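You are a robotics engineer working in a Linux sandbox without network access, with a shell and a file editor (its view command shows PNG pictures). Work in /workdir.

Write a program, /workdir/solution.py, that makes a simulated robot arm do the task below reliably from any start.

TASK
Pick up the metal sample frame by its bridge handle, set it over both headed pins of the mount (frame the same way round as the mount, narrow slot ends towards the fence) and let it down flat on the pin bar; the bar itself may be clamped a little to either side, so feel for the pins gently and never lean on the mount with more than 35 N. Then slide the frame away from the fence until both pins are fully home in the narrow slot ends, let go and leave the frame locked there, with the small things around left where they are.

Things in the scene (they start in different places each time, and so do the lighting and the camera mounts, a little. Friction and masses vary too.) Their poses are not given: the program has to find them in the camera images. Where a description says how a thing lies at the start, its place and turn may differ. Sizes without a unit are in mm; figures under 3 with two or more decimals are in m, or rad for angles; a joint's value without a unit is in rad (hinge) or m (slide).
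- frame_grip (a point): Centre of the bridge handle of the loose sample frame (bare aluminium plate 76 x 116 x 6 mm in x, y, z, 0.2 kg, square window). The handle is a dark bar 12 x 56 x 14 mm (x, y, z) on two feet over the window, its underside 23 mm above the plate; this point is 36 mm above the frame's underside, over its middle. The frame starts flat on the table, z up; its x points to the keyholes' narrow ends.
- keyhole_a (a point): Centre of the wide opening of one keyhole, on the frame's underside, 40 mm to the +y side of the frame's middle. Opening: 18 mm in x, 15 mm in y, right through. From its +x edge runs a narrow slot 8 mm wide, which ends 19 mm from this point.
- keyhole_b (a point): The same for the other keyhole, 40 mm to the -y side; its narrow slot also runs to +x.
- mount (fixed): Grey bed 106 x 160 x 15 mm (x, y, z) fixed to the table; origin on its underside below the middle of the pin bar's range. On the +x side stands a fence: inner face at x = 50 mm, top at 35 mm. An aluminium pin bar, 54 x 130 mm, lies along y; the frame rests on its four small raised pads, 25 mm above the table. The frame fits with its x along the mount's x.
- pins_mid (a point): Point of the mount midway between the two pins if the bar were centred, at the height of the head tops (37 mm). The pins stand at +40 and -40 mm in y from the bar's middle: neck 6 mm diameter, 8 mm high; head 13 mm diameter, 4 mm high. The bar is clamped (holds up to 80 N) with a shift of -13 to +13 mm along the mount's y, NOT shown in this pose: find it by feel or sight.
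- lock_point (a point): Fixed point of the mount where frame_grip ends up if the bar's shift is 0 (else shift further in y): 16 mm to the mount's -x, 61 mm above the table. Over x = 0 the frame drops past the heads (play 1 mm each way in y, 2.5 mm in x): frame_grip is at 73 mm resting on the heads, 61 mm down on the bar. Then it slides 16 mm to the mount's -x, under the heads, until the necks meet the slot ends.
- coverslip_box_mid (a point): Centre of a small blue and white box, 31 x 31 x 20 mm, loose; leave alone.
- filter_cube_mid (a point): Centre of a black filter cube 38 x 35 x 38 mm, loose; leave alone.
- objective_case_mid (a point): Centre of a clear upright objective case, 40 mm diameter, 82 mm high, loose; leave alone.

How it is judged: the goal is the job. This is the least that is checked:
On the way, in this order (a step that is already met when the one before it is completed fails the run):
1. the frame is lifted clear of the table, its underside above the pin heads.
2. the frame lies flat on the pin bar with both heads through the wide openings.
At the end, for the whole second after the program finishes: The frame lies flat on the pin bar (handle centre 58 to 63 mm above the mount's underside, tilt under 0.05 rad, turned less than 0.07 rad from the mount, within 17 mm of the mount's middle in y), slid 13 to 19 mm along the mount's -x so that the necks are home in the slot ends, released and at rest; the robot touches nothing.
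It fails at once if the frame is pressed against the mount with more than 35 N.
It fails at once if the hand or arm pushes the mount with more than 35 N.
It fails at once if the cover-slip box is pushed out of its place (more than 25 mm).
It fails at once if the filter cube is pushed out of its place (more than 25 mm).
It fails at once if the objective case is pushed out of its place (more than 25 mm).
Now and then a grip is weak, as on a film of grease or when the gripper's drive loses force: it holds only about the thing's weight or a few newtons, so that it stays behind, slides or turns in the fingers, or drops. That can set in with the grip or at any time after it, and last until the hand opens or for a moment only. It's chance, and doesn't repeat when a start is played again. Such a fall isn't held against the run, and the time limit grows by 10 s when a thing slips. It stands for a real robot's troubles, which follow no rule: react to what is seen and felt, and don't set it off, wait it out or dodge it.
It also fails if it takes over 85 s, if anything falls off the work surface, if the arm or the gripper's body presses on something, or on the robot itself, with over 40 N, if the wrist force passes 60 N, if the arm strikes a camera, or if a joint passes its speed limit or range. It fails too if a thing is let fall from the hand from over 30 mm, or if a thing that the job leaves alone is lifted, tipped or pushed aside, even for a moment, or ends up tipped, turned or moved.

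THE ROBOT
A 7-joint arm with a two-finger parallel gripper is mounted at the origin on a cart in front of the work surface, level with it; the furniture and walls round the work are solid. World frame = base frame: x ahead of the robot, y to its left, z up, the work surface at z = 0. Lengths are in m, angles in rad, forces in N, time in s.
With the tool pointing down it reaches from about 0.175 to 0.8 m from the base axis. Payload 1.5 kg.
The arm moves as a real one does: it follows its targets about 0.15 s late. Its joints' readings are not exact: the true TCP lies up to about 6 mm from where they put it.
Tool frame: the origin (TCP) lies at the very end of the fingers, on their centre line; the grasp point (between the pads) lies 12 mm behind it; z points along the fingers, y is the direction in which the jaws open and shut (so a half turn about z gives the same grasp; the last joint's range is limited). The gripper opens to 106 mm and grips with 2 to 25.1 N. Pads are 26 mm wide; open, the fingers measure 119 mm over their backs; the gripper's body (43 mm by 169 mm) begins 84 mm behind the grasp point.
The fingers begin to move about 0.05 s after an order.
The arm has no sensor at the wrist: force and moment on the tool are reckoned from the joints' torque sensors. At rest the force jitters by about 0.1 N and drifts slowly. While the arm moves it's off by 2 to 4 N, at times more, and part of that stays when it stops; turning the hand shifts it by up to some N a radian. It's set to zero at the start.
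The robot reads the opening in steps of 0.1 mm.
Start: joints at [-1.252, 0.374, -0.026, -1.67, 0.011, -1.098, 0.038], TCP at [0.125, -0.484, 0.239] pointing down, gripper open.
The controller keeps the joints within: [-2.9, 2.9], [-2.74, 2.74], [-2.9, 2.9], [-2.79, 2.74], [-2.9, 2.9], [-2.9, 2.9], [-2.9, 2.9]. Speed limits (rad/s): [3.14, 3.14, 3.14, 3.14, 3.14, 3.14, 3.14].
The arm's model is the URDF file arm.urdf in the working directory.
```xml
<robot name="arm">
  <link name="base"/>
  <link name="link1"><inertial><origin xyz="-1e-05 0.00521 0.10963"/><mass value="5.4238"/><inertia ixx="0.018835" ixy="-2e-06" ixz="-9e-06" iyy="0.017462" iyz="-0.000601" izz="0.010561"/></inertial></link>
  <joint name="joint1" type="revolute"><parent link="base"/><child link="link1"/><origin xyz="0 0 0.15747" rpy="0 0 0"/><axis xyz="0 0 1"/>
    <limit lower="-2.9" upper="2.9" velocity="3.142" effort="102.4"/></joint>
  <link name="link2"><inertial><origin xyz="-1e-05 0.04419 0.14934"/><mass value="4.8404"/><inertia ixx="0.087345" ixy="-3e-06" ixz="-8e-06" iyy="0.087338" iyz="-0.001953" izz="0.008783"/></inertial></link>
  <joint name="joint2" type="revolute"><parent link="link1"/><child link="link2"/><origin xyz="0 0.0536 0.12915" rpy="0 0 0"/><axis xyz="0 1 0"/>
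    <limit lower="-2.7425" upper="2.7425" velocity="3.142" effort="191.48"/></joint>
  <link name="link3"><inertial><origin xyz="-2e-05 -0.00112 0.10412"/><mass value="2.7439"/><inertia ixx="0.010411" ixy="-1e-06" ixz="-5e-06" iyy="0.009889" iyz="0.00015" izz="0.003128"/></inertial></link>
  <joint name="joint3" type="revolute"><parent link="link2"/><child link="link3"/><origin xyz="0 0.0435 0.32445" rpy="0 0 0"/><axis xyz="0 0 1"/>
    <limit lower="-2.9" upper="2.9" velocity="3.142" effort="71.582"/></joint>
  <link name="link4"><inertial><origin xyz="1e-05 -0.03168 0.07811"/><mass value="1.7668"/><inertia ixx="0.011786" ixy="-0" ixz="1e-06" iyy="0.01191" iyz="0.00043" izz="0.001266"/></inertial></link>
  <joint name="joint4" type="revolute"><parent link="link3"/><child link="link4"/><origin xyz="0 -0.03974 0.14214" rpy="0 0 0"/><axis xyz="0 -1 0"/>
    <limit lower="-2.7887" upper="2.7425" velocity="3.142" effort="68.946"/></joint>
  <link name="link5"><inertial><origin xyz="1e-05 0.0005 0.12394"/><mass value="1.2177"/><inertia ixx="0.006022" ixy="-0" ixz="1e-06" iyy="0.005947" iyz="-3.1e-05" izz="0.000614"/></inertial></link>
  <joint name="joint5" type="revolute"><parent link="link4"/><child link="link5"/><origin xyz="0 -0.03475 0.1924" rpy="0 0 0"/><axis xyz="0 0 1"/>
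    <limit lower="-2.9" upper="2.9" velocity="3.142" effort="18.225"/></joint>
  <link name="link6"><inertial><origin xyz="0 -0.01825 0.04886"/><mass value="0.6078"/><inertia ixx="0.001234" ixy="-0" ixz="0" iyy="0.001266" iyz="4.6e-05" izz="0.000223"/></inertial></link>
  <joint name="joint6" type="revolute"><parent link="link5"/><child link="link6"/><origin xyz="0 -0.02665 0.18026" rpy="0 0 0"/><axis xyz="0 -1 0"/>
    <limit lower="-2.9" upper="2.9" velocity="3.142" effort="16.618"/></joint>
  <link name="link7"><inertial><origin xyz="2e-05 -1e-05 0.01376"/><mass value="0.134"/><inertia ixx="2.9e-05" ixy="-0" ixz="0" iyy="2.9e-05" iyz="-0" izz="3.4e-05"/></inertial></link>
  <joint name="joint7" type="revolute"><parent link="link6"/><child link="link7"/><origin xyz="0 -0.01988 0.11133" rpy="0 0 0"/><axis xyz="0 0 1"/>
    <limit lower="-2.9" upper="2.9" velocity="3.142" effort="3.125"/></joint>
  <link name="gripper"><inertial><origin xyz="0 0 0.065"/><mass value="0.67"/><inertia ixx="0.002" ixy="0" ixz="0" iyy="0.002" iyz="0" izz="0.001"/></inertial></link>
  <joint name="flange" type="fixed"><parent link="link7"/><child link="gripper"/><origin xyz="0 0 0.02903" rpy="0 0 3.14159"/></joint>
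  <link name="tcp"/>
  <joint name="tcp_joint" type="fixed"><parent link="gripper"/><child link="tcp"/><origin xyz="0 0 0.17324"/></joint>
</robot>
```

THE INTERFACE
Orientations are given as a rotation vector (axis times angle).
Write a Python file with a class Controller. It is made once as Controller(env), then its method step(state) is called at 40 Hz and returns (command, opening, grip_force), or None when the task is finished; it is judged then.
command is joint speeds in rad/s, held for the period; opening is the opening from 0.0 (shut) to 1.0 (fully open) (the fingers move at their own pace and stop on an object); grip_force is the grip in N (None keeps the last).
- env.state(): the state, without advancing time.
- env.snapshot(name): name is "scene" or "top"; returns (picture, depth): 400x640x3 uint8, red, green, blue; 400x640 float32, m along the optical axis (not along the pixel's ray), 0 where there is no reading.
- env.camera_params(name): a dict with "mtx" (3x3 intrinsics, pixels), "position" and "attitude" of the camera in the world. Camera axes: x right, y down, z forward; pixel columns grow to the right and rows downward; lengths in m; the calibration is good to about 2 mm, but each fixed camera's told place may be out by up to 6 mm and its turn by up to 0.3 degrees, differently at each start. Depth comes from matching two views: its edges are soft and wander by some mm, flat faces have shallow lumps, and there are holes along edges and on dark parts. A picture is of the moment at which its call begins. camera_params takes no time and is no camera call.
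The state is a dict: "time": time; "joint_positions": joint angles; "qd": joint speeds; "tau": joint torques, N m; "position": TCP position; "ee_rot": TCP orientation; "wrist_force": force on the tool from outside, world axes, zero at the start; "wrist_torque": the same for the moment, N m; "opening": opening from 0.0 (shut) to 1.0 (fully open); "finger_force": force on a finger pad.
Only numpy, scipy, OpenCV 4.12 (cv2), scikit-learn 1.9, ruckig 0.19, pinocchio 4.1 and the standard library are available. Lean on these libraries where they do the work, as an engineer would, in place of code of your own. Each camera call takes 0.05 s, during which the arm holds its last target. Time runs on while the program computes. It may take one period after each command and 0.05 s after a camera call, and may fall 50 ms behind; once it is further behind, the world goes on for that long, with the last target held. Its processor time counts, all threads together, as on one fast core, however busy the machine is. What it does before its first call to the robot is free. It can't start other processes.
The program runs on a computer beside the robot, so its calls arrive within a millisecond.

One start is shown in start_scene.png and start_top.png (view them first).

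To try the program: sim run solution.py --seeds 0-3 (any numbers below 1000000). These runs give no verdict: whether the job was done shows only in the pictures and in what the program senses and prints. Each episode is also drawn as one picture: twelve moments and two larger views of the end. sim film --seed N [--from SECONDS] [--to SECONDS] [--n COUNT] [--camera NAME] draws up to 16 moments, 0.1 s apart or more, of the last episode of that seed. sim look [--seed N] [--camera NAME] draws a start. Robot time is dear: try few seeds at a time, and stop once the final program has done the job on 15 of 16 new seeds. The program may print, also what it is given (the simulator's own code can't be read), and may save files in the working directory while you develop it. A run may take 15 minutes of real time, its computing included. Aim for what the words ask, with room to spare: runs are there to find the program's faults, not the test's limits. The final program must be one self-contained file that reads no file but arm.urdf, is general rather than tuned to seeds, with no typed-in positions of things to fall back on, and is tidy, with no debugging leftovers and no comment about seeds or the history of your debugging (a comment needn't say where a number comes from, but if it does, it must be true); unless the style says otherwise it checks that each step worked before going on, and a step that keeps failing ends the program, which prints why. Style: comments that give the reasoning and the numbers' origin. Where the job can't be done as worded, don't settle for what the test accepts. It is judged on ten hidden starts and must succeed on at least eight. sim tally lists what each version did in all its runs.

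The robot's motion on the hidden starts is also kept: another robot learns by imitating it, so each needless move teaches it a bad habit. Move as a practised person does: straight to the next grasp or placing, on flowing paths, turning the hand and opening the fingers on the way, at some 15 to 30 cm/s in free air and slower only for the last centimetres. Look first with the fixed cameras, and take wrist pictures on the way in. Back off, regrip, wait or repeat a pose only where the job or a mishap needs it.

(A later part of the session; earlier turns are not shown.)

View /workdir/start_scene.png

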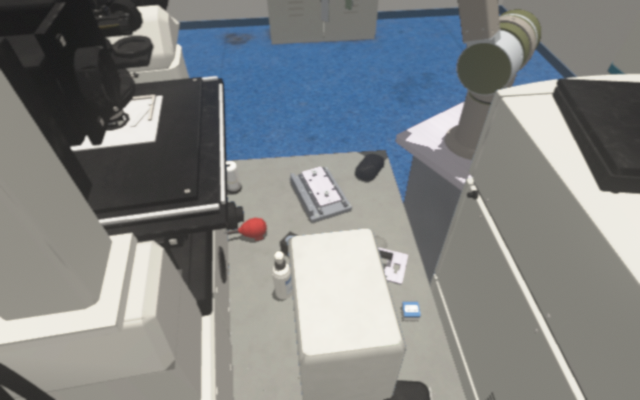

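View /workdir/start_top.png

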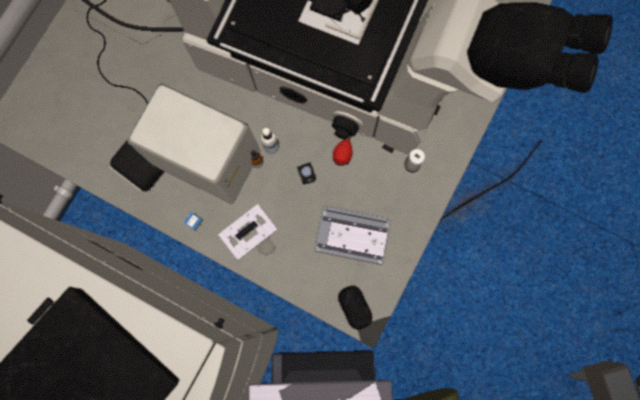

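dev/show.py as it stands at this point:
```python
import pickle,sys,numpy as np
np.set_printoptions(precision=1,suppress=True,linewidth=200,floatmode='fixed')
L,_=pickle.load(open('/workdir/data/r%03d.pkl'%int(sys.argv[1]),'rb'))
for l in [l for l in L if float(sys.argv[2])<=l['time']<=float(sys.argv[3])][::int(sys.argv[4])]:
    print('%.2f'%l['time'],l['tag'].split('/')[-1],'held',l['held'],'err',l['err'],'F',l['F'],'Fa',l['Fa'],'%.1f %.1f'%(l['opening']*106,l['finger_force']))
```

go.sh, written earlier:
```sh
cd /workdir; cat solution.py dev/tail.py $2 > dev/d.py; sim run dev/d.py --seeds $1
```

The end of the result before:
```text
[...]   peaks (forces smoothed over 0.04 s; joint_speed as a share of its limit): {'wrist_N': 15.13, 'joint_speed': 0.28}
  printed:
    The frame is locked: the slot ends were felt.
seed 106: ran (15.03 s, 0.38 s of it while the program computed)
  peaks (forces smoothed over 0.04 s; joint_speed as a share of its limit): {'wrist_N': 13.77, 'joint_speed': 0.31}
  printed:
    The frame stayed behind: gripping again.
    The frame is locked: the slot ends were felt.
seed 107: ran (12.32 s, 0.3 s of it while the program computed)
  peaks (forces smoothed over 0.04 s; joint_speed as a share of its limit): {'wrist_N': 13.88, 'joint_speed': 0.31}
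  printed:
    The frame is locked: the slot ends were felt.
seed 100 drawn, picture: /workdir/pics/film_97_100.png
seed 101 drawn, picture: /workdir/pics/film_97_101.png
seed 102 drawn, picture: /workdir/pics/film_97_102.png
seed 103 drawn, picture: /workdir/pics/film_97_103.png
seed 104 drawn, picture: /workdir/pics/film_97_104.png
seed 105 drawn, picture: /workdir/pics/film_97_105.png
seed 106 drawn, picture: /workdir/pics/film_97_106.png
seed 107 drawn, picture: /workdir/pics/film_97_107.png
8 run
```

```bash
cd /workdir; bash dev/go.sh 103 | tail -14 | cut -c1-130; python dev/show.py 47 7.6 9.6 2; python - <<'E'
import pickle,numpy as np,glob
for n in list(range(33,48)):
    L,_=pickle.load(open('/workdir/data/r%03d.pkl'%n,'rb'))
    S=[l for l in L if l['tag'].endswith('slide')]
    if not S: continue
    x=S[0]['held'][0]-np.array([l['held'][0] for l in S]);p=np.array([l['F'][0] for l in S])
    print(n,'free %.1f end %.1f'%(x[p<4.5][-1],x[-1]),'mid push %.1f'%np.median(p[(x>3)&(x<13)]),'last %.1f'%p[-1])
E
```

```text
    3.45 grip held [  61.  -180.8    3.8] F [-0.7 -1.3 -0.4]
    4.50 carry held [  62.3 -179.7    0. ] F [-1.3 -0.3  0.4] shift [-1.4 -0.8  0. ]
    6.17 seat/lower held [ 1.6  0.9 62.2] F [0. 0. 0.]
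    8.22 slide held [-0.  -0.2 25. ] F [-1.5  0.7 10.3]
    At 9.3 s: the frame sticks before the slot ends.
    9.30 slacken held [-12.9   0.3  26.5] F [ 12.3  -0.2 -10.7]
    9.40 look_again/let_go held [-12.9   0.4  26.5] F [ 11.    0.9 -11. ]
    9.55 look_again held [-16.5  -0.6  26.2] F [-0.1  1.7  0.8]
      seen [-15.5  -1.1  25. ] [0. 0. 0.]
    The frame is locked: the camera shows it home.
    12.93  held [-255.8 -607.7  214. ] F [0.3 0.6 2.4]
    log 47 dyaw -0.43 dbear 0.36 maxF 4.8
seed 103 drawn, picture: /workdir/pics/film_98_103.png
1 run
7.60 lower held [ 0.4  0.1 30.9] err [-0.4 -0.1 -2.6] F [1.5 1.3 0.3] Fa [ 1.0 -0.3 -2.6] 11.9 25.0
7.65 lower held [ 0.4  0.1 30.2] err [-0.4 -0.1 -2.6] F [1.8 1.4 0.1] Fa [ 1.4 -0.2 -2.7] 11.9 25.0
7.70 lower held [ 0.4  0.1 29.5] err [-0.4 -0.1 -2.5] F [ 1.6  0.9 -0.2] Fa [ 1.1 -0.7 -3.0] 11.9 25.0
7.75 lower held [ 0.3  0.0 28.8] err [-0.3 -0.0 -2.5] F [ 1.7  1.3 -0.3] Fa [ 1.2 -0.4 -3.1] 11.9 25.0
7.80 lower held [ 0.3  0.0 28.1] err [-0.3 -0.0 -2.5] F [ 1.7  1.4 -0.7] Fa [ 1.2 -0.2 -3.5] 11.9 25.0
7.85 lower held [ 0.1 -0.1 27.3] err [-0.1  0.1 -2.5] F [ 1.1  1.5 -0.7] Fa [ 0.6 -0.1 -3.6] 11.9 25.0
7.90 lower held [-0.2 -0.2 26.5] err [ 0.2  0.2 -2.4] F [ 1.1  1.3 -1.1] Fa [ 0.6 -0.3 -3.9] 11.9 25.0
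7.95 lower held [-0.3 -0.3 25.8] err [ 0.3  0.3 -2.3] F [ 1.2  1.1 -1.1] Fa [ 0.7 -0.6 -3.9] 11.9 25.0
8.00 lower held [-0.1 -0.3 25.2] err [ 0.1  0.3 -2.4] F [1.1 1.0 2.1] Fa [ 0.6 -0.7 -0.7] 11.9 25.0
8.05 lower held [-0.1 -0.2 25.1] err [ 0.1  0.2 -1.7] F [0.4 0.8 4.9] Fa [-0.1 -0.9  2.1] 11.9 25.0
8.10 lower held [-0.0 -0.2 25.0] err [ 0.0  0.2 -0.7] F [-1.3  0.6  9.7] Fa [-1.8 -1.0  6.9] 11.9 25.0
8.15 lower held [-0.0 -0.2 25.0] err [ 0.0  0.2 -0.8] F [-1.4  0.8 10.1] Fa [-1.9 -0.9  7.2] 11.9 25.0
8.20 lower held [-0.0 -0.2 25.0] err [ 0.0  0.2 -1.3] F [-1.5  0.7 10.5] Fa [-2.0 -1.0  7.7] 11.9 25.0
8.25 slide held [-0.0 -0.2 25.0] err [-1.2  0.2  0.1] F [-1.4  0.6 10.5] Fa [-1.8 -1.0  7.6] 11.9 25.0
8.30 slide held [-0.0 -0.2 25.0] err [-2.5  0.2  0.4] F [-1.3  0.8 10.5] Fa [-1.8 -0.8  7.6] 11.9 25.0
8.35 slide held [-0.1 -0.2 25.0] err [-3.7  0.2  0.6] F [0.3 0.8 7.0] Fa [-0.2 -0.8  4.1] 11.9 25.0
8.40 slide held [-0.2 -0.2 25.2] err [-4.8  0.2  0.6] F [1.3 0.5 4.4] Fa [ 0.9 -1.2  1.6] 11.9 25.0
8.45 slide held [-0.5 -0.3 25.4] err [-5.7  0.3  0.4] F [3.0 0.2 1.7] Fa [ 2.5 -1.4 -1.1] 11.9 25.0
8.50 slide held [-1.9 -0.5 25.4] err [-5.6  0.5  0.4] F [ 2.9 -0.2  1.8] Fa [ 2.4 -1.9 -1.1] 11.9 25.0
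8.55 slide held [-3.3 -0.6 25.4] err [-5.4  0.6  0.4] F [ 3.7 -0.3  0.1] Fa [ 3.2 -2.0 -2.8] 11.9 25.0
8.60 slide held [-4.5  0.0 25.5] err [-5.5 -0.0  0.3] F [ 3.2  0.8 -0.1] Fa [ 2.7 -0.9 -3.0] 11.9 25.0
8.65 slide held [-6.9  0.3 25.4] err [-4.4 -0.3  0.4] F [ 1.5  1.0 -0.5] Fa [ 1.1 -0.6 -3.4] 11.9 25.0
8.70 slide held [-8.6  0.3 25.4] err [-3.8 -0.3  0.3] F [ 0.8  1.4 -0.6] Fa [ 0.3 -0.2 -3.5] 11.9 25.0
8.75 slide held [-9.8  0.3 25.5] err [-3.7 -0.3  0.3] F [ 1.5  1.1 -0.7] Fa [ 1.0 -0.5 -3.5] 11.9 25.0
8.80 slide held [-11.2   0.3  25.5] err [-3.2 -0.3  0.3] F [ 1.2  1.7 -1.1] Fa [ 0.7  0.1 -3.9] 11.9 25.0
8.85 slide held [-12.1   0.3  25.6] err [-3.0 -0.3  0.2] F [ 3.0  1.2 -2.4] Fa [ 2.6 -0.5 -5.2] 11.9 25.0
8.90 slide held [-12.2   0.2  25.8] err [-3.6 -0.2 -0.0] F [ 3.4  1.2 -2.0] Fa [ 2.9 -0.5 -4.9] 11.9 25.0
8.95 slide held [-12.3   0.3  26.1] err [-4.2 -0.3 -0.3] F [ 4.7  0.1 -2.4] Fa [ 4.2 -1.5 -5.3] 11.9 25.0
9.00 slide held [-12.4   0.3  26.3] err [-4.8 -0.3 -0.5] F [ 5.4  0.1 -2.8] Fa [ 4.9 -1.5 -5.6] 11.9 25.0
9.05 slide held [-12.5   0.3  26.5] err [-5.4 -0.3 -0.7] F [ 6.7  0.3 -3.6] Fa [ 6.2 -1.4 -6.5] 11.9 25.0
9.10 slide held [-12.6   0.3  26.5] err [-6.0 -0.3 -0.7] F [ 8.1  0.2 -5.1] Fa [ 7.6 -1.5 -7.9] 11.9 25.0
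9.15 slide held [-12.7   0.3  26.5] err [-6.6 -0.3 -0.7] F [ 9.1 -0.1 -6.6] Fa [ 8.6 -1.8 -9.4] 11.9 25.0
9.20 slide held [-12.7   0.3  26.5] err [-7.3 -0.3 -0.7] F [10.4 -0.1 -8.2] Fa [  9.9  -1.7 -11.1] 11.9 25.0
9.25 slide held [-12.8   0.3  26.5] err [-7.9 -0.3 -0.7] F [11.4  0.3 -9.4] Fa [ 11.0  -1.4 -12.3] 11.9 25.0
9.30 pause held [-12.9   0.3  26.5] err [ 0.0  0.0 -0.7] F [ 12.3  -0.2 -10.7] Fa [ 11.9  -1.8 -13.5] 11.9 25.0
9.35 pause held [-13.0   0.3  26.5] err [ 0.1 -0.0 -0.7] F [ 13.2   0.1 -12.4] Fa [ 12.7  -1.5 -15.3] 11.9 25.0
9.40 let_go held [-12.9   0.4  26.5] err [-0.0 -0.0 -0.8] F [ 11.0   0.9 -11.0] Fa [ 10.6  -0.8 -13.8] 11.9 25.0
9.45 let_go held [-12.7   0.3  26.6] err [-0.2 -0.0 -0.8] F [ 6.9  1.3 -5.7] Fa [ 6.5 -0.4 -8.6] 11.9 25.0
9.50 let_go held [-15.6  -0.6  26.5] err [ 2.7  0.9 -0.7] F [0.6 1.4 1.9] Fa [ 0.2 -0.2 -0.9] 16.7 0.3
9.55 follow held [-16.5  -0.6  26.2] err [ 3.6  0.9 -0.4] F [-0.1  1.7  0.8] Fa [-0.6  0.0 -2.0] 25.6 0.0
9.60 follow held [-15.4  -0.2  26.2] err [2.5 0.6 0.0] F [-0.4  2.1  0.5] Fa [-0.9  0.4 -2.4] 31.0 0.0
33 free 20.2 end 20.7 mid push 0.3 last 8.5
34 free 19.0 end 19.0 mid push -0.0 last 4.4
35 free 14.7 end 15.1 mid push 2.0 last 8.3
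36 free 16.6 end 16.9 mid push 0.6 last 8.4
37 free 20.0 end 20.4 mid push 2.8 last 8.3
38 free 15.9 end 16.8 mid push 0.2 last 8.0
39 free 17.2 end 17.7 mid push 2.0 last 8.0
41 free 15.2 end 15.7 mid push 1.9 last 8.2
42 free 13.9 end 14.5 mid push 1.4 last 8.3
43 free 17.6 end 18.0 mid push 1.3 last 8.4
44 free 14.8 end 15.7 mid push 2.1 last 8.5
45 free 17.3 end 17.8 mid push 0.6 last 7.9
46 free 14.7 end 15.0 mid push -0.4 last 7.9
47 free 12.2 end 12.8 mid push 4.0 last 12.0
```

```bash
cd /workdir && cat solution.py
```

```text
"""Lock the sample frame on the two headed pins of the mount.

The top camera gives the poses of the frame and of the pin bar before the arm
moves.  Camera and arm may disagree by a centimetre, but nearly equally at both
places, so the disagreement mostly cancels: along the handle it is carried along
in the grip, and across the handle it is measured by the first touch of a finger.
The wrist hides the held frame from the camera, so what is left is found by feel.

Lengths are in m unless they are said to be in mm or are multiplied by MM.
A pose is [x, y, z, yaw, pitch, roll] (z-y-x Euler angles).  The frame's origin is
the middle of its underside, the mount's is on the table midway between the pins,
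and the hand's is the grasp point, with x along the jaws' travel and z up the wrist.
"""
from collections import deque
from itertools import product

import cv2
import numpy as np
import pinocchio as pin
import ruckig
from scipy.spatial.transform import Rotation

MM = 1e-3
UP = np.array([0.0, 0.0, 1.0])

# ---- From the task description ----
DT = 1 / 40
START_JOINTS = np.array([-1.252, 0.374, -0.026, -1.67, 0.011, -1.098, 0.038])
FULL_OPENING = 106 * MM
GRIP_FORCE = 25.0
TIP = 12 * MM             # grasp point to TCP
HANDLE_WIDTH = 12 * MM
HANDLE_HEIGHT = 36 * MM   # handle centre above the frame's underside
SEAT_LEVEL = 25 * MM      # the frame's underside when it lies on the bar's pads
HEAD_LEVEL = 37 * MM      # ... and when it rests on the pin heads
LOCK_TRAVEL = 16 * MM

# ---- Measured on this arm ----
LAG_STEPS = 7             # the joints trail their targets by 0.17 s
STIFFNESS = 7.0 / MM      # N/m, pressing the held frame straight down
OVERREACH = 4 * MM        # on average the fingers were found this much further out than read

# ---- Choices ----
ELBOW = 0.4               # joint 3: keeps the elbow on the open side of the bench
WRIST_BEND = -0.5         # joint 6 is kept below this where the pose allows
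READY_OPENING = 52 * MM   # 20 mm each side; the stated camera and arm errors add up to 19
LOOSE_OPENING = 34 * MM
HOVER = 125 * MM          # grasp point in transit: the fingertips pass 31 mm over the 82 mm case
FAST, NEAR, FEEL = 0.28, 0.12, 0.014   # m/s: free air, last centimetres, expecting contact
TOUCH_FORCE = 4.0         # N; in a slow descent the reading wanders by about 1 N
BUMP_FORCE = 13.0         # N; a free move reads up to 6: the frame's 2 N and 4 N of error
MARGIN = 30 * MM          # wanted gap to obstacles: pose error plus soft depth edges
JOINT_SPEED = 2.5         # rad/s, 80 % of the limit
MISFIT = 0.72             # true fits left up to 0.66 of the contrast unexplained, false ones 0.75 or more
ATTEMPTS = 5

# Hand axes to tool axes (tool z points down the fingers, tool y along the jaws' travel).
TOOL = np.array([[0.0, -1.0, 0.0], [-1.0, 0.0, 0.0], [0.0, 0.0, -1.0]])
# Collision boxes (half x, half y, lowest z, highest z; mm).  The fingers and the body are
# from the task description, neck and wrist are estimated from the URDF and pictures.
HAND_BOXES = [(34, 13, -12, 84), (85, 22, 84, 161), (38, 38, 161, 255), (50, 75, 255, 350)]
FRAME_BOXES = [(38, 58, 0, 10)]


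class Mishap(Exception):
    """A step did not work; a fresh attempt may."""


class Snag(Mishap):
    """A mishap that leaves the frame lying on the mount, perhaps hooked: it must not be lifted blindly."""


class GiveUp(Exception):
    """The job cannot be carried on."""


def rotation(pose):
    return pin.rpy.rpyToMatrix(pose[5], pose[4], pose[3])


def make_pose(position, R):
    return np.r_[position, pin.rpy.matrixToRpy(R)[::-1]]


def moved(pose, offset):
    """The pose shifted by an offset along its own axes."""
    return np.r_[pose[:3] + rotation(pose) @ offset, pose[3:]]


def at_height(pose, z):
    return np.r_[pose[:2], z, pose[3:]]


def bearing(pose):
    return np.arctan2(pose[1], pose[0])


def outward(pose):
    return np.array([np.cos(bearing(pose)), np.sin(bearing(pose)), 0.0])


def wrap(angle, middle=0.0):
    return middle + (angle - middle + np.pi) % (2 * np.pi) - np.pi


# =============================== Seeing ===============================
# A pixel covers 2.3 mm and the keyholes have 1 mm of play, so poses come from fitting
# a drawing of the part to all its pixels.  A drawing is a list of coverage maps, one per
# material, whose shades are solved for, which makes it indifferent to the lighting.
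# A shadow scales the brightness, so only local differences of its logarithm are compared:
# then a shadow across a part spoils nothing but the pixels along its own edge.
# at(z) gives the part's own x and y (mm) where each pixel's ray meets the level z (mm).
# Sizes that the task does not give were measured in rectified top pictures; the bar's
# place along x was checked against where locked frames come to lie.

def band(u, low, high):
    """Coverage of low < u < high under the camera's blur of about one pixel."""
    return 0.5 * (np.tanh((u - low) / 2.3) - np.tanh((u - high) / 2.3))


def detail(picture):
    """What is finer than about 10 mm in a picture of 5 mm cells."""
    return picture - cv2.GaussianBlur(picture, (0, 0), 1.5)


def draw_frame(at):
    x, y = at(6)
    window = band(x, -18, 18) * band(y, -18, 18)
    keyholes = band(x, -9, 9) * band(abs(y), 32.5, 47.5) + band(x, 9, 19) * band(abs(y), 36, 44)
    plate = band(x, -38, 38) * band(y, -58, 58) - window - keyholes
    # Seen askew, the handle covers everything between its top and bottom outlines.
    (x, y), (x_low, y_low) = at(41), at(28)
    dx, dy = x - x_low, y - y_low
    handle = (band(x, np.minimum(dx, 0) - 6, np.maximum(dx, 0) + 6)
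              * band(y, np.minimum(dy, 0) - 28, np.maximum(dy, 0) + 28))
    x, y = at(14)
    handle = np.maximum(handle, band(x, -6, 6) * band(abs(y), 20, 28))
    plate = plate * (1 - handle)
    return [plate, handle, 1 - plate - handle]


def draw_bar(at):
    x, y = at(24)
    across, along = band(x, -28, 26), band(y, -65, 65)
    pads = (band(x, 15, 20) + band(x, -25.5, -20.5)) * band(abs(y), 23.5, 28.5)
    x_head, y_head = at(34)
    heads = band(x_head, -6, 6) * band(abs(y_head), 34, 46)
    ends, rails = across * (1 - along), 1 - across
    # Each side gets shades of its own, so that a shadow on one does not pull the fit over.
    return [across * along, pads, heads, ends * (y > 0), ends * (y <= 0), rails * (x > 0),
            rails * (x <= 0), across * band(y, 65, 68), across * band(y, -68, -65)]


class Part:
    def __init__(self, draw, shades, face, box):
        self.draw = draw
        self.face = face    # height of the bright top face, mm
        self.box = box      # x and y range that the drawing is good for, mm
        # Zero-mean templates for the coarse search: 5 mm cells, every 7.5 degrees.
        self.templates = []
        u, v = (np.indices((33, 33)) - 16) * 5.0
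        for yaw in np.arange(-np.pi / 2, np.pi / 2, np.pi / 24):
            x, y = np.cos(yaw) * u + np.sin(yaw) * v, np.cos(yaw) * v - np.sin(yaw) * u
            inside = (x > box[0] - 2) & (x < box[1] + 2) & (y > box[2]) & (y < box[3])
            picture = detail(sum(s * c for s, c in zip(shades, draw(lambda z: (x, y)))))
            picture = (picture - picture[inside].mean()) * inside
            picture /= np.linalg.norm(picture)
            self.templates.append((yaw, np.float32(picture), np.float32(inside)))


FRAME = Part(draw_frame, (1, 0, 0.65), 6, (-44, 44, -64, 64))
BAR = Part(draw_bar, (1, -0.8, -0.2, 0.5, 0.5, 0.1, 0.1), 24, (-32, 30, -69, 69))


def best(fits):
    """The (pose, misfit) with the least misfit."""
    return min(fits, key=lambda result: result[1])


class View:
    """A picture from the top camera (the scene camera's view is often blocked)."""

    def __init__(self, env):
        camera = env.camera_params("top")
        self.K, self.eye = camera["mtx"], np.array(camera["position"])
        self.R = Rotation.from_rotvec(camera["attitude"]).as_matrix()
        picture, depth = env.snapshot("top")
        # In per cent; the 30 grey levels added keep the noise of dark pixels from counting much.
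        self.tone = 100 * np.log(picture.mean(axis=2, dtype=np.float32) + 30)
        depth = cv2.medianBlur(depth, 5)
        v, u = np.indices(depth.shape)
        self.rays = np.dstack([u, v, np.ones_like(u)]) @ (self.R @ np.linalg.inv(self.K)).T
        self.points = self.eye + self.rays * np.where(depth > 0, depth, np.nan)[..., None]
        # The bench is at z = 0, so its seen height is the error of all seen heights.
        x, y, z = np.moveaxis(self.points, 2, 0)
        bench = (x > 0.3) & (x < 0.7) & (abs(y) < 0.25) & (abs(z) < 0.015)
        if not bench.any():
            raise GiveUp("the top camera does not show the bench")
        self.points[..., 2] -= np.median(z[bench])

    def pixels(self, points):
        u = (points - self.eye) @ self.R @ self.K.T
        return np.float32(u[..., :2] / u[..., 2:])

    def patch(self, pose, z, box):
        """Mask of the pixels that show a rectangle (mm) at a part's level z (mm)."""
        x0, x1, y0, y1 = box
        corners = np.array([[x0, y0, z], [x1, y0, z], [x1, y1, z], [x0, y1, z]]) * MM
        outline = self.pixels(pose[:3] + corners @ rotation(pose).T)
        mask = np.zeros(self.tone.shape, np.uint8)
        return cv2.fillConvexPoly(mask, np.int32(outline.round()), 1) > 0

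    def surface(self, mask):
        points = self.points[mask]
        return points[np.isfinite(points[:, 2])]

    def obstacles(self):
        """Points higher than the mount and the frame, one per 8 mm cube, the robot left out."""
        x, y, z = np.moveaxis(self.points, 2, 0)
        points = self.points[(z > 0.055) & (z < 0.6) & (x > 0.25) & (x < 0.76) & (abs(y) < 0.36)]
        cubes = np.floor(points / 0.008) @ [1e6, 1e3, 1]
        return points[np.unique(cubes, return_index=True)[1]]

    def candidates(self, part, count, before=None):
        """The best (score, pose) matches within reach, by normalised correlation.

        A tilted part matches poorly, so places that differ from the view `before` get a head start.
        """
        x, y = np.meshgrid(np.arange(0.2, 0.8, 5 * MM), np.arange(-0.4, 0.4, 5 * MM), indexing="ij")
        uv = self.pixels(np.dstack([x, y, np.full_like(x, part.face * MM)]))
        tone = detail(cv2.remap(cv2.blur(self.tone, (3, 3)), uv, None, cv2.INTER_LINEAR))
        height = cv2.remap(np.float32(self.points[..., 2]), uv, None, cv2.INTER_NEAREST)
        scores = []
        for _, template, inside in part.templates:
            spread = cv2.filter2D(tone * tone, -1, inside)
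            # A floor of 5 per cent keeps the bare bench's noise from matching.
            scores.append(cv2.filter2D(tone, -1, template) / np.sqrt(spread + 25 * inside.sum()))
        score, which = np.max(scores, axis=0), np.argmax(scores, axis=0)
        off_bench = np.float32((height < -0.025) | (height > 0.085))
        score[cv2.blur(off_bench, (13, 13)) > 0.2] = -1
        if before is not None:
            changed = np.float32(abs(self.tone - before.tone) > 15)
            score += 0.4 * np.minimum(cv2.blur(cv2.remap(changed, uv, None, cv2.INTER_LINEAR), (13, 13)), 0.4)
        found = []
        for _ in range(count):
            i, j = np.unravel_index(score.argmax(), score.shape)
            found.append((score[i, j], np.array([x[i, j], y[i, j], 0, part.templates[which[i, j]][0], 0, 0])))
            score[max(i - 4, 0):i + 5, max(j - 4, 0):j + 5] = -1
        return found

    def fit(self, part, pose, free=(0, 1, 3), rounds=6, behind=None):
        """Gauss-Newton fit of the free pose entries; returns the pose and its misfit.

        Shadow edges count as outliers.  `behind` is an earlier view of what lies under the part.
        """
        mask = self.patch(pose, part.face, part.box)
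        left, top, width, height = cv2.boundingRect(mask.view(np.uint8))
        window = np.s_[top:top + height, left:left + width]
        inside = mask[window]
        rays, tone = self.rays[window][inside], self.tone[window][inside]
        # Pairs of pixels three apart, along rows and along columns: an edge's blur fits between them.
        index = np.full(inside.shape, -1)
        index[inside] = np.arange(len(rays))
        pairs = np.hstack([[index[:, 3:].ravel(), index[:, :-3].ravel()], [index[3:].ravel(), index[:-3].ravel()]])
        one, other = pairs[:, (pairs >= 0).all(axis=0)]
        seen = tone[one] - tone[other]
        under = None if behind is None else behind.tone[window][inside] / 100
        nudges = np.diag([MM, MM, MM, 0.02, 0.02, 0.02])[list(free)]
        weight = np.ones_like(seen)

        def drawing(pose):
            R = rotation(pose)
            ex, ey, ez = (self.eye - pose[:3]) @ R / MM
            dx, dy, dz = (rays @ R).T
            maps = part.draw(lambda z: (np.float32(ex + dx / dz * (z - ez)), np.float32(ey + dy / dz * (z - ez))))
            if under is not None:
                maps.append(maps[-1] * (under - under.mean()))
            maps = np.float64(maps).T
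            return maps[one] - maps[other]

        def solve(A, b):
            weighted = A.T * weight
            return np.linalg.solve(weighted @ A + 1e-3 * np.eye(A.shape[1]), weighted @ b)

        for _ in range(rounds):
            A = drawing(pose)
            shades = solve(A, seen)
            error = seen - A @ shades
            weight = 1 / (1 + (error / max(3 * np.median(abs(error)), 10)) ** 2)
            slopes = [(drawing(pose + 0.2 * d) - A) @ shades / 0.2 for d in nudges]
            pose = pose + np.clip(solve(np.column_stack([*slopes, A]), error)[:len(free)], -3, 3) @ nudges
        # The misfit is the share of the contrast that stays unexplained.
        return pose, np.mean(abs(error)) / np.mean(abs(seen))

    def both_ways(self, part, pose):
        """Fits of a flat part for both ways round."""
        return [self.fit(part, start) for start in (pose, np.r_[pose[:3], wrap(pose[3] + np.pi), 0, 0])]

    def find_mount(self):
        pose = self.fit(BAR, self.candidates(BAR, 1)[0][1], rounds=4)[0]
        # The long rails leave the coarse match loose along them: scan for the bar's ends and pads.
        pose = best([self.fit(BAR, moved(pose, [0, y * MM, 0]), free=(), rounds=1) for y in range(-60, 61, 3)])[0]
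        # The fence, 35 mm high, tells the +x side: opposite it there is only the bench.
        poses = [p for p, _ in self.both_ways(BAR, pose)]
        fences = [np.median(self.surface(self.patch(p, 30, (50, 58, -45, 45)))[:, 2]) for p in poses]
        pose, misfit = self.fit(BAR, poses[np.argmax(fences)])
        if misfit > MISFIT or not 0.015 < max(fences) < 0.05:
            raise GiveUp("the mount is not to be seen")
        return pose

    def find_frame(self):
        """The frame lying flat on the table; its keyholes tell which way round."""
        pose = best([self.fit(FRAME, start, rounds=4) for _, start in self.candidates(FRAME, 2)])[0]
        pose, misfit = best(self.both_ways(FRAME, pose))
        if misfit > MISFIT:
< truncated lines 316-680 >
..._OPENING - 10 * MM:
                return
        raise GiveUp("the gripper does not open")

    # ---- Steps of the job ----

    def reach(self, frame):
        """Bring the open hand round the handle: across, and down onto it."""
        hand = self.grasp.hand(self.located(frame))
        normal = rotation(frame)[:, 2]
        rise = max(HOVER - hand[2], 50 * MM)
        # Come in 50 mm higher if the gripper's body would otherwise sweep past furniture.
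        above = min((np.r_[hand[:3] + normal * r / normal[2], hand[3:]] for r in (rise, rise + 50 * MM)),
                    key=lambda p: 300 * p[2] + crowding(self.obstacles, HAND_BOXES,
                                                        np.linspace(self.target, p, 30)[20:]))
        self.opening = READY_OPENING
        yield from self.move((above, FAST, 0), (hand, NEAR, 40 * MM))

    def close(self):
        """Close on the handle; returns a point on the handle's mid-plane as it lay before.

        One finger arrives first and slides the frame to the middle.  The gap at that moment
        tells how far (to 0.4 mm at 60 mm/s), the reaction on the hand tells from which side.
        """
        jaws = rotation(self.target)[:, 0]
        self.opening, free_gap, place = self.gap, self.gap, self.position
        touch_gap, reaction = None, 0.0
        self.tare()
        # Moving fingers trail the order by 7 mm; at 12 mm they have been stopped.
        while self.opening > max(self.gap - 12 * MM, 0.0) and self.state["finger_force"] < GRIP_FORCE / 2:
            self.opening = max(self.opening - 0.06 * DT, 0.0)
            yield
            if touch_gap is None and self.state["finger_force"] < 0.15:
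                self.tare()
                free_gap, place = self.gap, self.position
            else:
                touch_gap = touch_gap or (free_gap + self.gap) / 2
                reaction += (self.force @ jaws) * (self.gap > HANDLE_WIDTH + 0.5 * MM)
        self.opening = 0.0
        yield from self.pause(0.1)
        if abs(self.gap - HANDLE_WIDTH) > 3 * MM:
            raise Snag("the fingers did not close on the handle")
        return place + jaws * np.sign(reaction) * ((touch_gap or self.gap) - self.gap) / 2

    def grip(self, frame):
        """Grip the frame at the pose where the arm expects it; returns how far off it lay."""
        yield from self.pause(LAG_STEPS * DT)
        handle = yield from self.close()
        if self.state["finger_force"] < GRIP_FORCE / 2:
            print("The grip feels weak: gripping again.")
            yield from self.let_go()
            yield from self.close()
        # Across the handle the frame is now centred; the other ways it is held as it was met.
        R = rotation(frame)
        self.grasp.offset = (self.position - frame[:3]) @ R * [0, 1, 1]
        return R[:, 0] * ((handle - moved(frame, self.grasp.offset)[:3]) @ R[:, 0])

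    def regrip(self, frame):
        """Open and take a fresh hold of a frame that lies right under the hand."""
        yield from self.let_go()
        hand = self.grasp.hand(frame)
        yield from self.move((at_height(hand, self.target[2]), NEAR, 0), (hand, NEAR, 0))
        yield from self.grip(frame)

    def carry(self, goal, level):
        """Lift the frame, take it over the goal and come down to the level, still sinking."""
        frame = self.grasp.frame(self.target)
        first, last, bow = self.route
        legs = []
        if frame[2] > 10 * MM:
            # On the mount it may be hooked under a head: creep until it is past the pins' 12 mm.
            legs.append((self.grasp.hand(at_height(frame, frame[2] + 14 * MM)), FEEL, 0))
        # The way across begins 20 mm below the top, when the frame is over its low neighbours.
        raised = self.grasp.hand(at_height(frame, max(first, frame[2] + 35 * MM)))
        over = self.grasp.hand(at_height(self.located(goal), last))
        legs.append((raised, 1.5 * NEAR, 0))
        if bow:
            legs += [((raised + over) / 2 - np.r_[bow, np.zeros(5)], FAST, 20 * MM), (over, FAST, 50 * MM)]
        else:
            legs.append((over, FAST, 20 * MM))
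        legs.append((self.grasp.hand(at_height(self.located(goal), level)), NEAR, 12 * MM))
        yield from self.follow(flowing_path(self.target, legs, 2 * FEEL), holding=True)
        self.tare()

    def carry_to_pins(self):
        """Carry the frame over the pins; if it stays behind at the lift, grip it again on the spot."""
        for _ in range(3):
            start = np.r_[self.position, self.target[3:]]
            try:
                yield from self.carry(self.mount, HEAD_LEVEL + 18 * MM)
                return
            except Mishap:
                # The fingertips leave the handle after 19 mm and need some 15 mm more to shut:
                # a frame lost within that has hardly left its place.
                if not self.empty or np.linalg.norm(self.lost_at - start[:3]) > 35 * MM:
                    raise
            print("The frame stayed behind: gripping again.")
            yield from self.regrip(self.grasp.frame(start))
        raise Snag("the frame keeps staying behind")

    def feel_for_pins(self):
        """Slide the frame lightly over the heads until it drops.

        The openings leave 2 mm in y and 5 mm in x, so the sweeps run along y, in rows 3.5 mm
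        apart, nearest first.  Friction makes the frame trail its target by up to 3 mm, so a sweep
        ends when the frame has arrived, not the target.  It is moved only while it presses on the
        heads: as soon as they stop carrying it, it halts and sinks.
        """
        sweeps = [(0, 0), (0, 4), (0, -4), (3.5, -4), (3.5, 4), (0, 7), (-3.5, 4), (-3.5, -4), (0, -7),
                  (7, -4), (7, 4), (-7, 4), (-7, -4)]
        corners = self.position[:2] + np.array(sweeps) * MM @ rotation(self.mount)[:2, :2].T
        level, blocked = self.held[2], 0
        for begin, end in zip(corners, corners[1:]):
            along = (end - begin) / np.linalg.norm(end - begin)
            across = np.array([-along[1], along[0]])
            for _ in range(120):
                self.check_grip()
                if self.held[2] < level - 1.5 * MM:
                    # The heads have caught the openings' far side: go back to the middle of the play.
                    self.target[:2] = self.position[:2] - 1.5 * MM * along
                    return
                if (self.position[:2] - end) @ along > 0:
                    break
                # Friction on the heads is below 9 N.  Blocked twice, the frame is round the pins already.
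                if self.force[:2] @ along < -9:
                    blocked += 1
                    if blocked == 2:
                        raise Snag("the frame is hemmed in sideways")
                    break
                self.press(TOUCH_FORCE)
                # Take up the first 2 mm of lead quickly: the frame does not move before that.
                lead = (self.target[:2] - self.position[:2]) @ along
                speed = np.interp(lead, [1 * MM, 2.5 * MM], [0.025, 0.009])
                speed *= np.interp(self.force[2], [1.0, TOUCH_FORCE - 1], [0.0, 1.0])
                self.target[:2] += along * speed * DT + across * 0.15 * ((end - self.target[:2]) @ across)
                yield
        raise Mishap("the openings did not find the heads")

    def seat(self):
        """Let the frame down over both heads onto the bar."""
        lowest = SEAT_LEVEL - 5 * MM
        yield from self.lower(HEAD_LEVEL, lowest)
        if self.held[2] > HEAD_LEVEL + 6 * MM:
            raise Mishap("the frame touched too early: it has shifted in the fingers")
        # Felt levels are good to 2 mm, and a slip during the carry only makes them read high.  So a
        # touch 4 mm below the head tops is past them, and so is a drop by most of the pins' 12 mm.
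        through = max(HEAD_LEVEL - 4 * MM, self.held[2] - 8 * MM)
        for _ in range(3):
            if self.held[2] < through:
                # Ease off to a bare touch on the pads, so that friction does not pass for the stop.
                self.target[2] = self.sent[0][2] + (self.force[2] - 1.5) / STIFFNESS
                return
            yield from self.feel_for_pins()
            yield from self.lower(HEAD_LEVEL, lowest)
        raise Snag("the frame sticks on the heads")

    def slide(self, entry):
        """Draw the frame away from the fence until the necks meet the slot ends.

        `entry` is the x at which the heads went through, within 2.5 mm of the openings' middle.
        So a neck can catch on the mouth of its slot up to 11.5 mm on, and is home after 13.5 to 18.5 mm.
        """
        x_axis, y_axis, _ = rotation(self.mount).T
        free_travel = entry - self.held[0]
        for _ in range(160):
            self.check_grip()
            if self.gap > HANDLE_WIDTH + 3 * MM:
                raise Snag("the fingers gave way in the slide")
            travel, push = entry - self.held[0], self.force @ x_axis
            if travel > LOCK_TRAVEL + 8 * MM:
                raise Mishap("the slide met no stop: the frame is not on the pins")
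            # Sliding takes up to 3 N.  The slot ends are a hard stop (13 N/mm were measured),
            # whereas a frame that wedges under the heads builds up its force over millimetres.
            if push < 4.5:
                free_travel = travel
            elif push > 8.5 and free_travel > 12.5 * MM and travel - free_travel < 1.2 * MM:
                yield from self.slacken()
                return
            elif push > 12:
                break
            self.target[:3] -= x_axis * DT * np.interp(travel, [8 * MM, 12 * MM], [0.025, FEEL])
            self.target[2] += DT * MM * max(self.force[2] - 3, 0)
            self.give_way(y_axis, 2.0)
            yield
        raise Snag("the frame sticks before the slot ends")

    def slide_home(self, entry):
        """Slide the seated frame home; returns whether what was felt leaves no doubt."""
        # A frame held as it was picked up was measured to land within 1 mm of the seat level.
        sure = self.held[2] < SEAT_LEVEL + 2 * MM and self.state["finger_force"] > GRIP_FORCE / 2
        if not sure:
            # Letting go lays a skewed frame flat on the pads.
            print("The grip is weak or has shifted: gripping again.")
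            yield from self.slacken()
            yield from self.regrip(at_height(self.grasp.frame(self.target), SEAT_LEVEL))
            self.tare()
        yield from self.slide(entry)
        return sure

    def withdraw(self):
        yield from self.let_go()
        yield from self.move((at_height(self.target, self.target[2] + 60 * MM), NEAR, 0))
        yield from self.pause(LAG_STEPS * DT)

    def put_back(self):
        """Set the frame down where it came from, where it lies flat and can be gripped afresh."""
        self.route = choose_route(self.obstacles, self.grasp, self.grasp.frame(self.target), self.home)
        yield from self.carry(self.home, 28 * MM)
        yield from self.lower(0.0, -10 * MM)

    def look_again(self):
        """Find the frame from the start pose, where the arm neither hides it nor casts new shadows."""
        last_yaw = self.grasp.frame(self.target)[3]
        # Empty fingers rise shut: opened down here, they could shove the fallen frame.
        if not self.empty:
            yield from self.let_go()
        raised = at_height(self.target, max(HOVER + 15 * MM, self.target[2] + 40 * MM))
        yield from self.move((raised, 1.5 * NEAR, 0), (self.start, FAST, 20 * MM))
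        return View(self.env).find_strayed_frame(self.first_view, last_yaw)

    def x_on_pins(self, frame):
        """The mount's x of a frame that was seen lying on the bar round both necks, else None."""
        x, y, _ = (frame - self.mount)[:3] @ rotation(self.mount)
        square = not frame[4:].any() and abs(wrap(frame[3] - self.mount[3])) < 0.15
        # A neck has 4.5 mm of room each way in y and 6 mm towards +x; add the camera's error.
        if square and frame[2] == SEAT_LEVEL and abs(y) < 6 * MM and -20 * MM < x < 8 * MM:
            return x
        return None

    def attempt(self, frame):
        """Take the frame from where it was seen towards the lock; True if it is surely there."""
        flat = not frame[4:].any()
        goal = self.mount if flat else self.home
        self.grasp = choose_grasp(self.arm, self.joints, self.obstacles, self.target, frame,
                                  at_height(goal, SEAT_LEVEL))
        self.route = choose_route(self.obstacles, self.grasp, frame, goal)
        yield from self.reach(frame)
        miss = yield from self.grip(self.located(frame))
        if not flat:
            # A tilt is not seen well enough to set the frame on the pins from this grip.
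            yield from self.put_back()
            return False
        self.learn(frame, miss)
        if self.x_on_pins(frame) is not None:
            in_line = moved(self.located(self.mount), [self.held[0], 0, self.held[2]])
            yield from self.move((self.grasp.hand(in_line), FEEL, 0), holding=True)
            self.tare()
            return (yield from self.slide_home(0.0))
        yield from self.carry_to_pins()
        yield from self.seat()
        return (yield from self.slide_home(self.held[0]))

    def recover(self, mishap):
        """Part with the frame safely: one that is still held, and free, goes back to the table."""
        print(f"At {self.state['time']:.1f} s: {mishap}.")
        if self.opening > 0 or self.empty:
            return
        yield from self.slacken()
        if not isinstance(mishap, Snag):
            try:
                yield from self.put_back()
            except Mishap as second:
                print(f"While putting the frame back: {second}.")
                if not self.empty and not isinstance(second, Snag):
                    # Stopped on the way: never let go in the air, but set it down right here.
                    self.tare()
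                    yield from self.lower(self.held[2], -10 * MM)

    def run(self):
        self.first_view = View(self.env)
        self.mount = self.first_view.find_mount()
        self.home = frame = self.first_view.find_frame()
        self.obstacles = self.first_view.obstacles()
        for _ in range(ATTEMPTS):
            try:
                if (yield from self.attempt(frame)):
                    yield from self.withdraw()
                    print("The frame is locked: the slot ends were felt.")
                    return
            except Mishap as mishap:
                yield from self.recover(mishap)
            frame = yield from self.look_again()
            x = self.x_on_pins(frame)
            if x is not None and x < -LOCK_TRAVEL + 1.5 * MM:
                print("The frame is locked: the camera shows it home.")
                return
        raise GiveUp(f"the frame is not locked after {ATTEMPTS} attempts")
```

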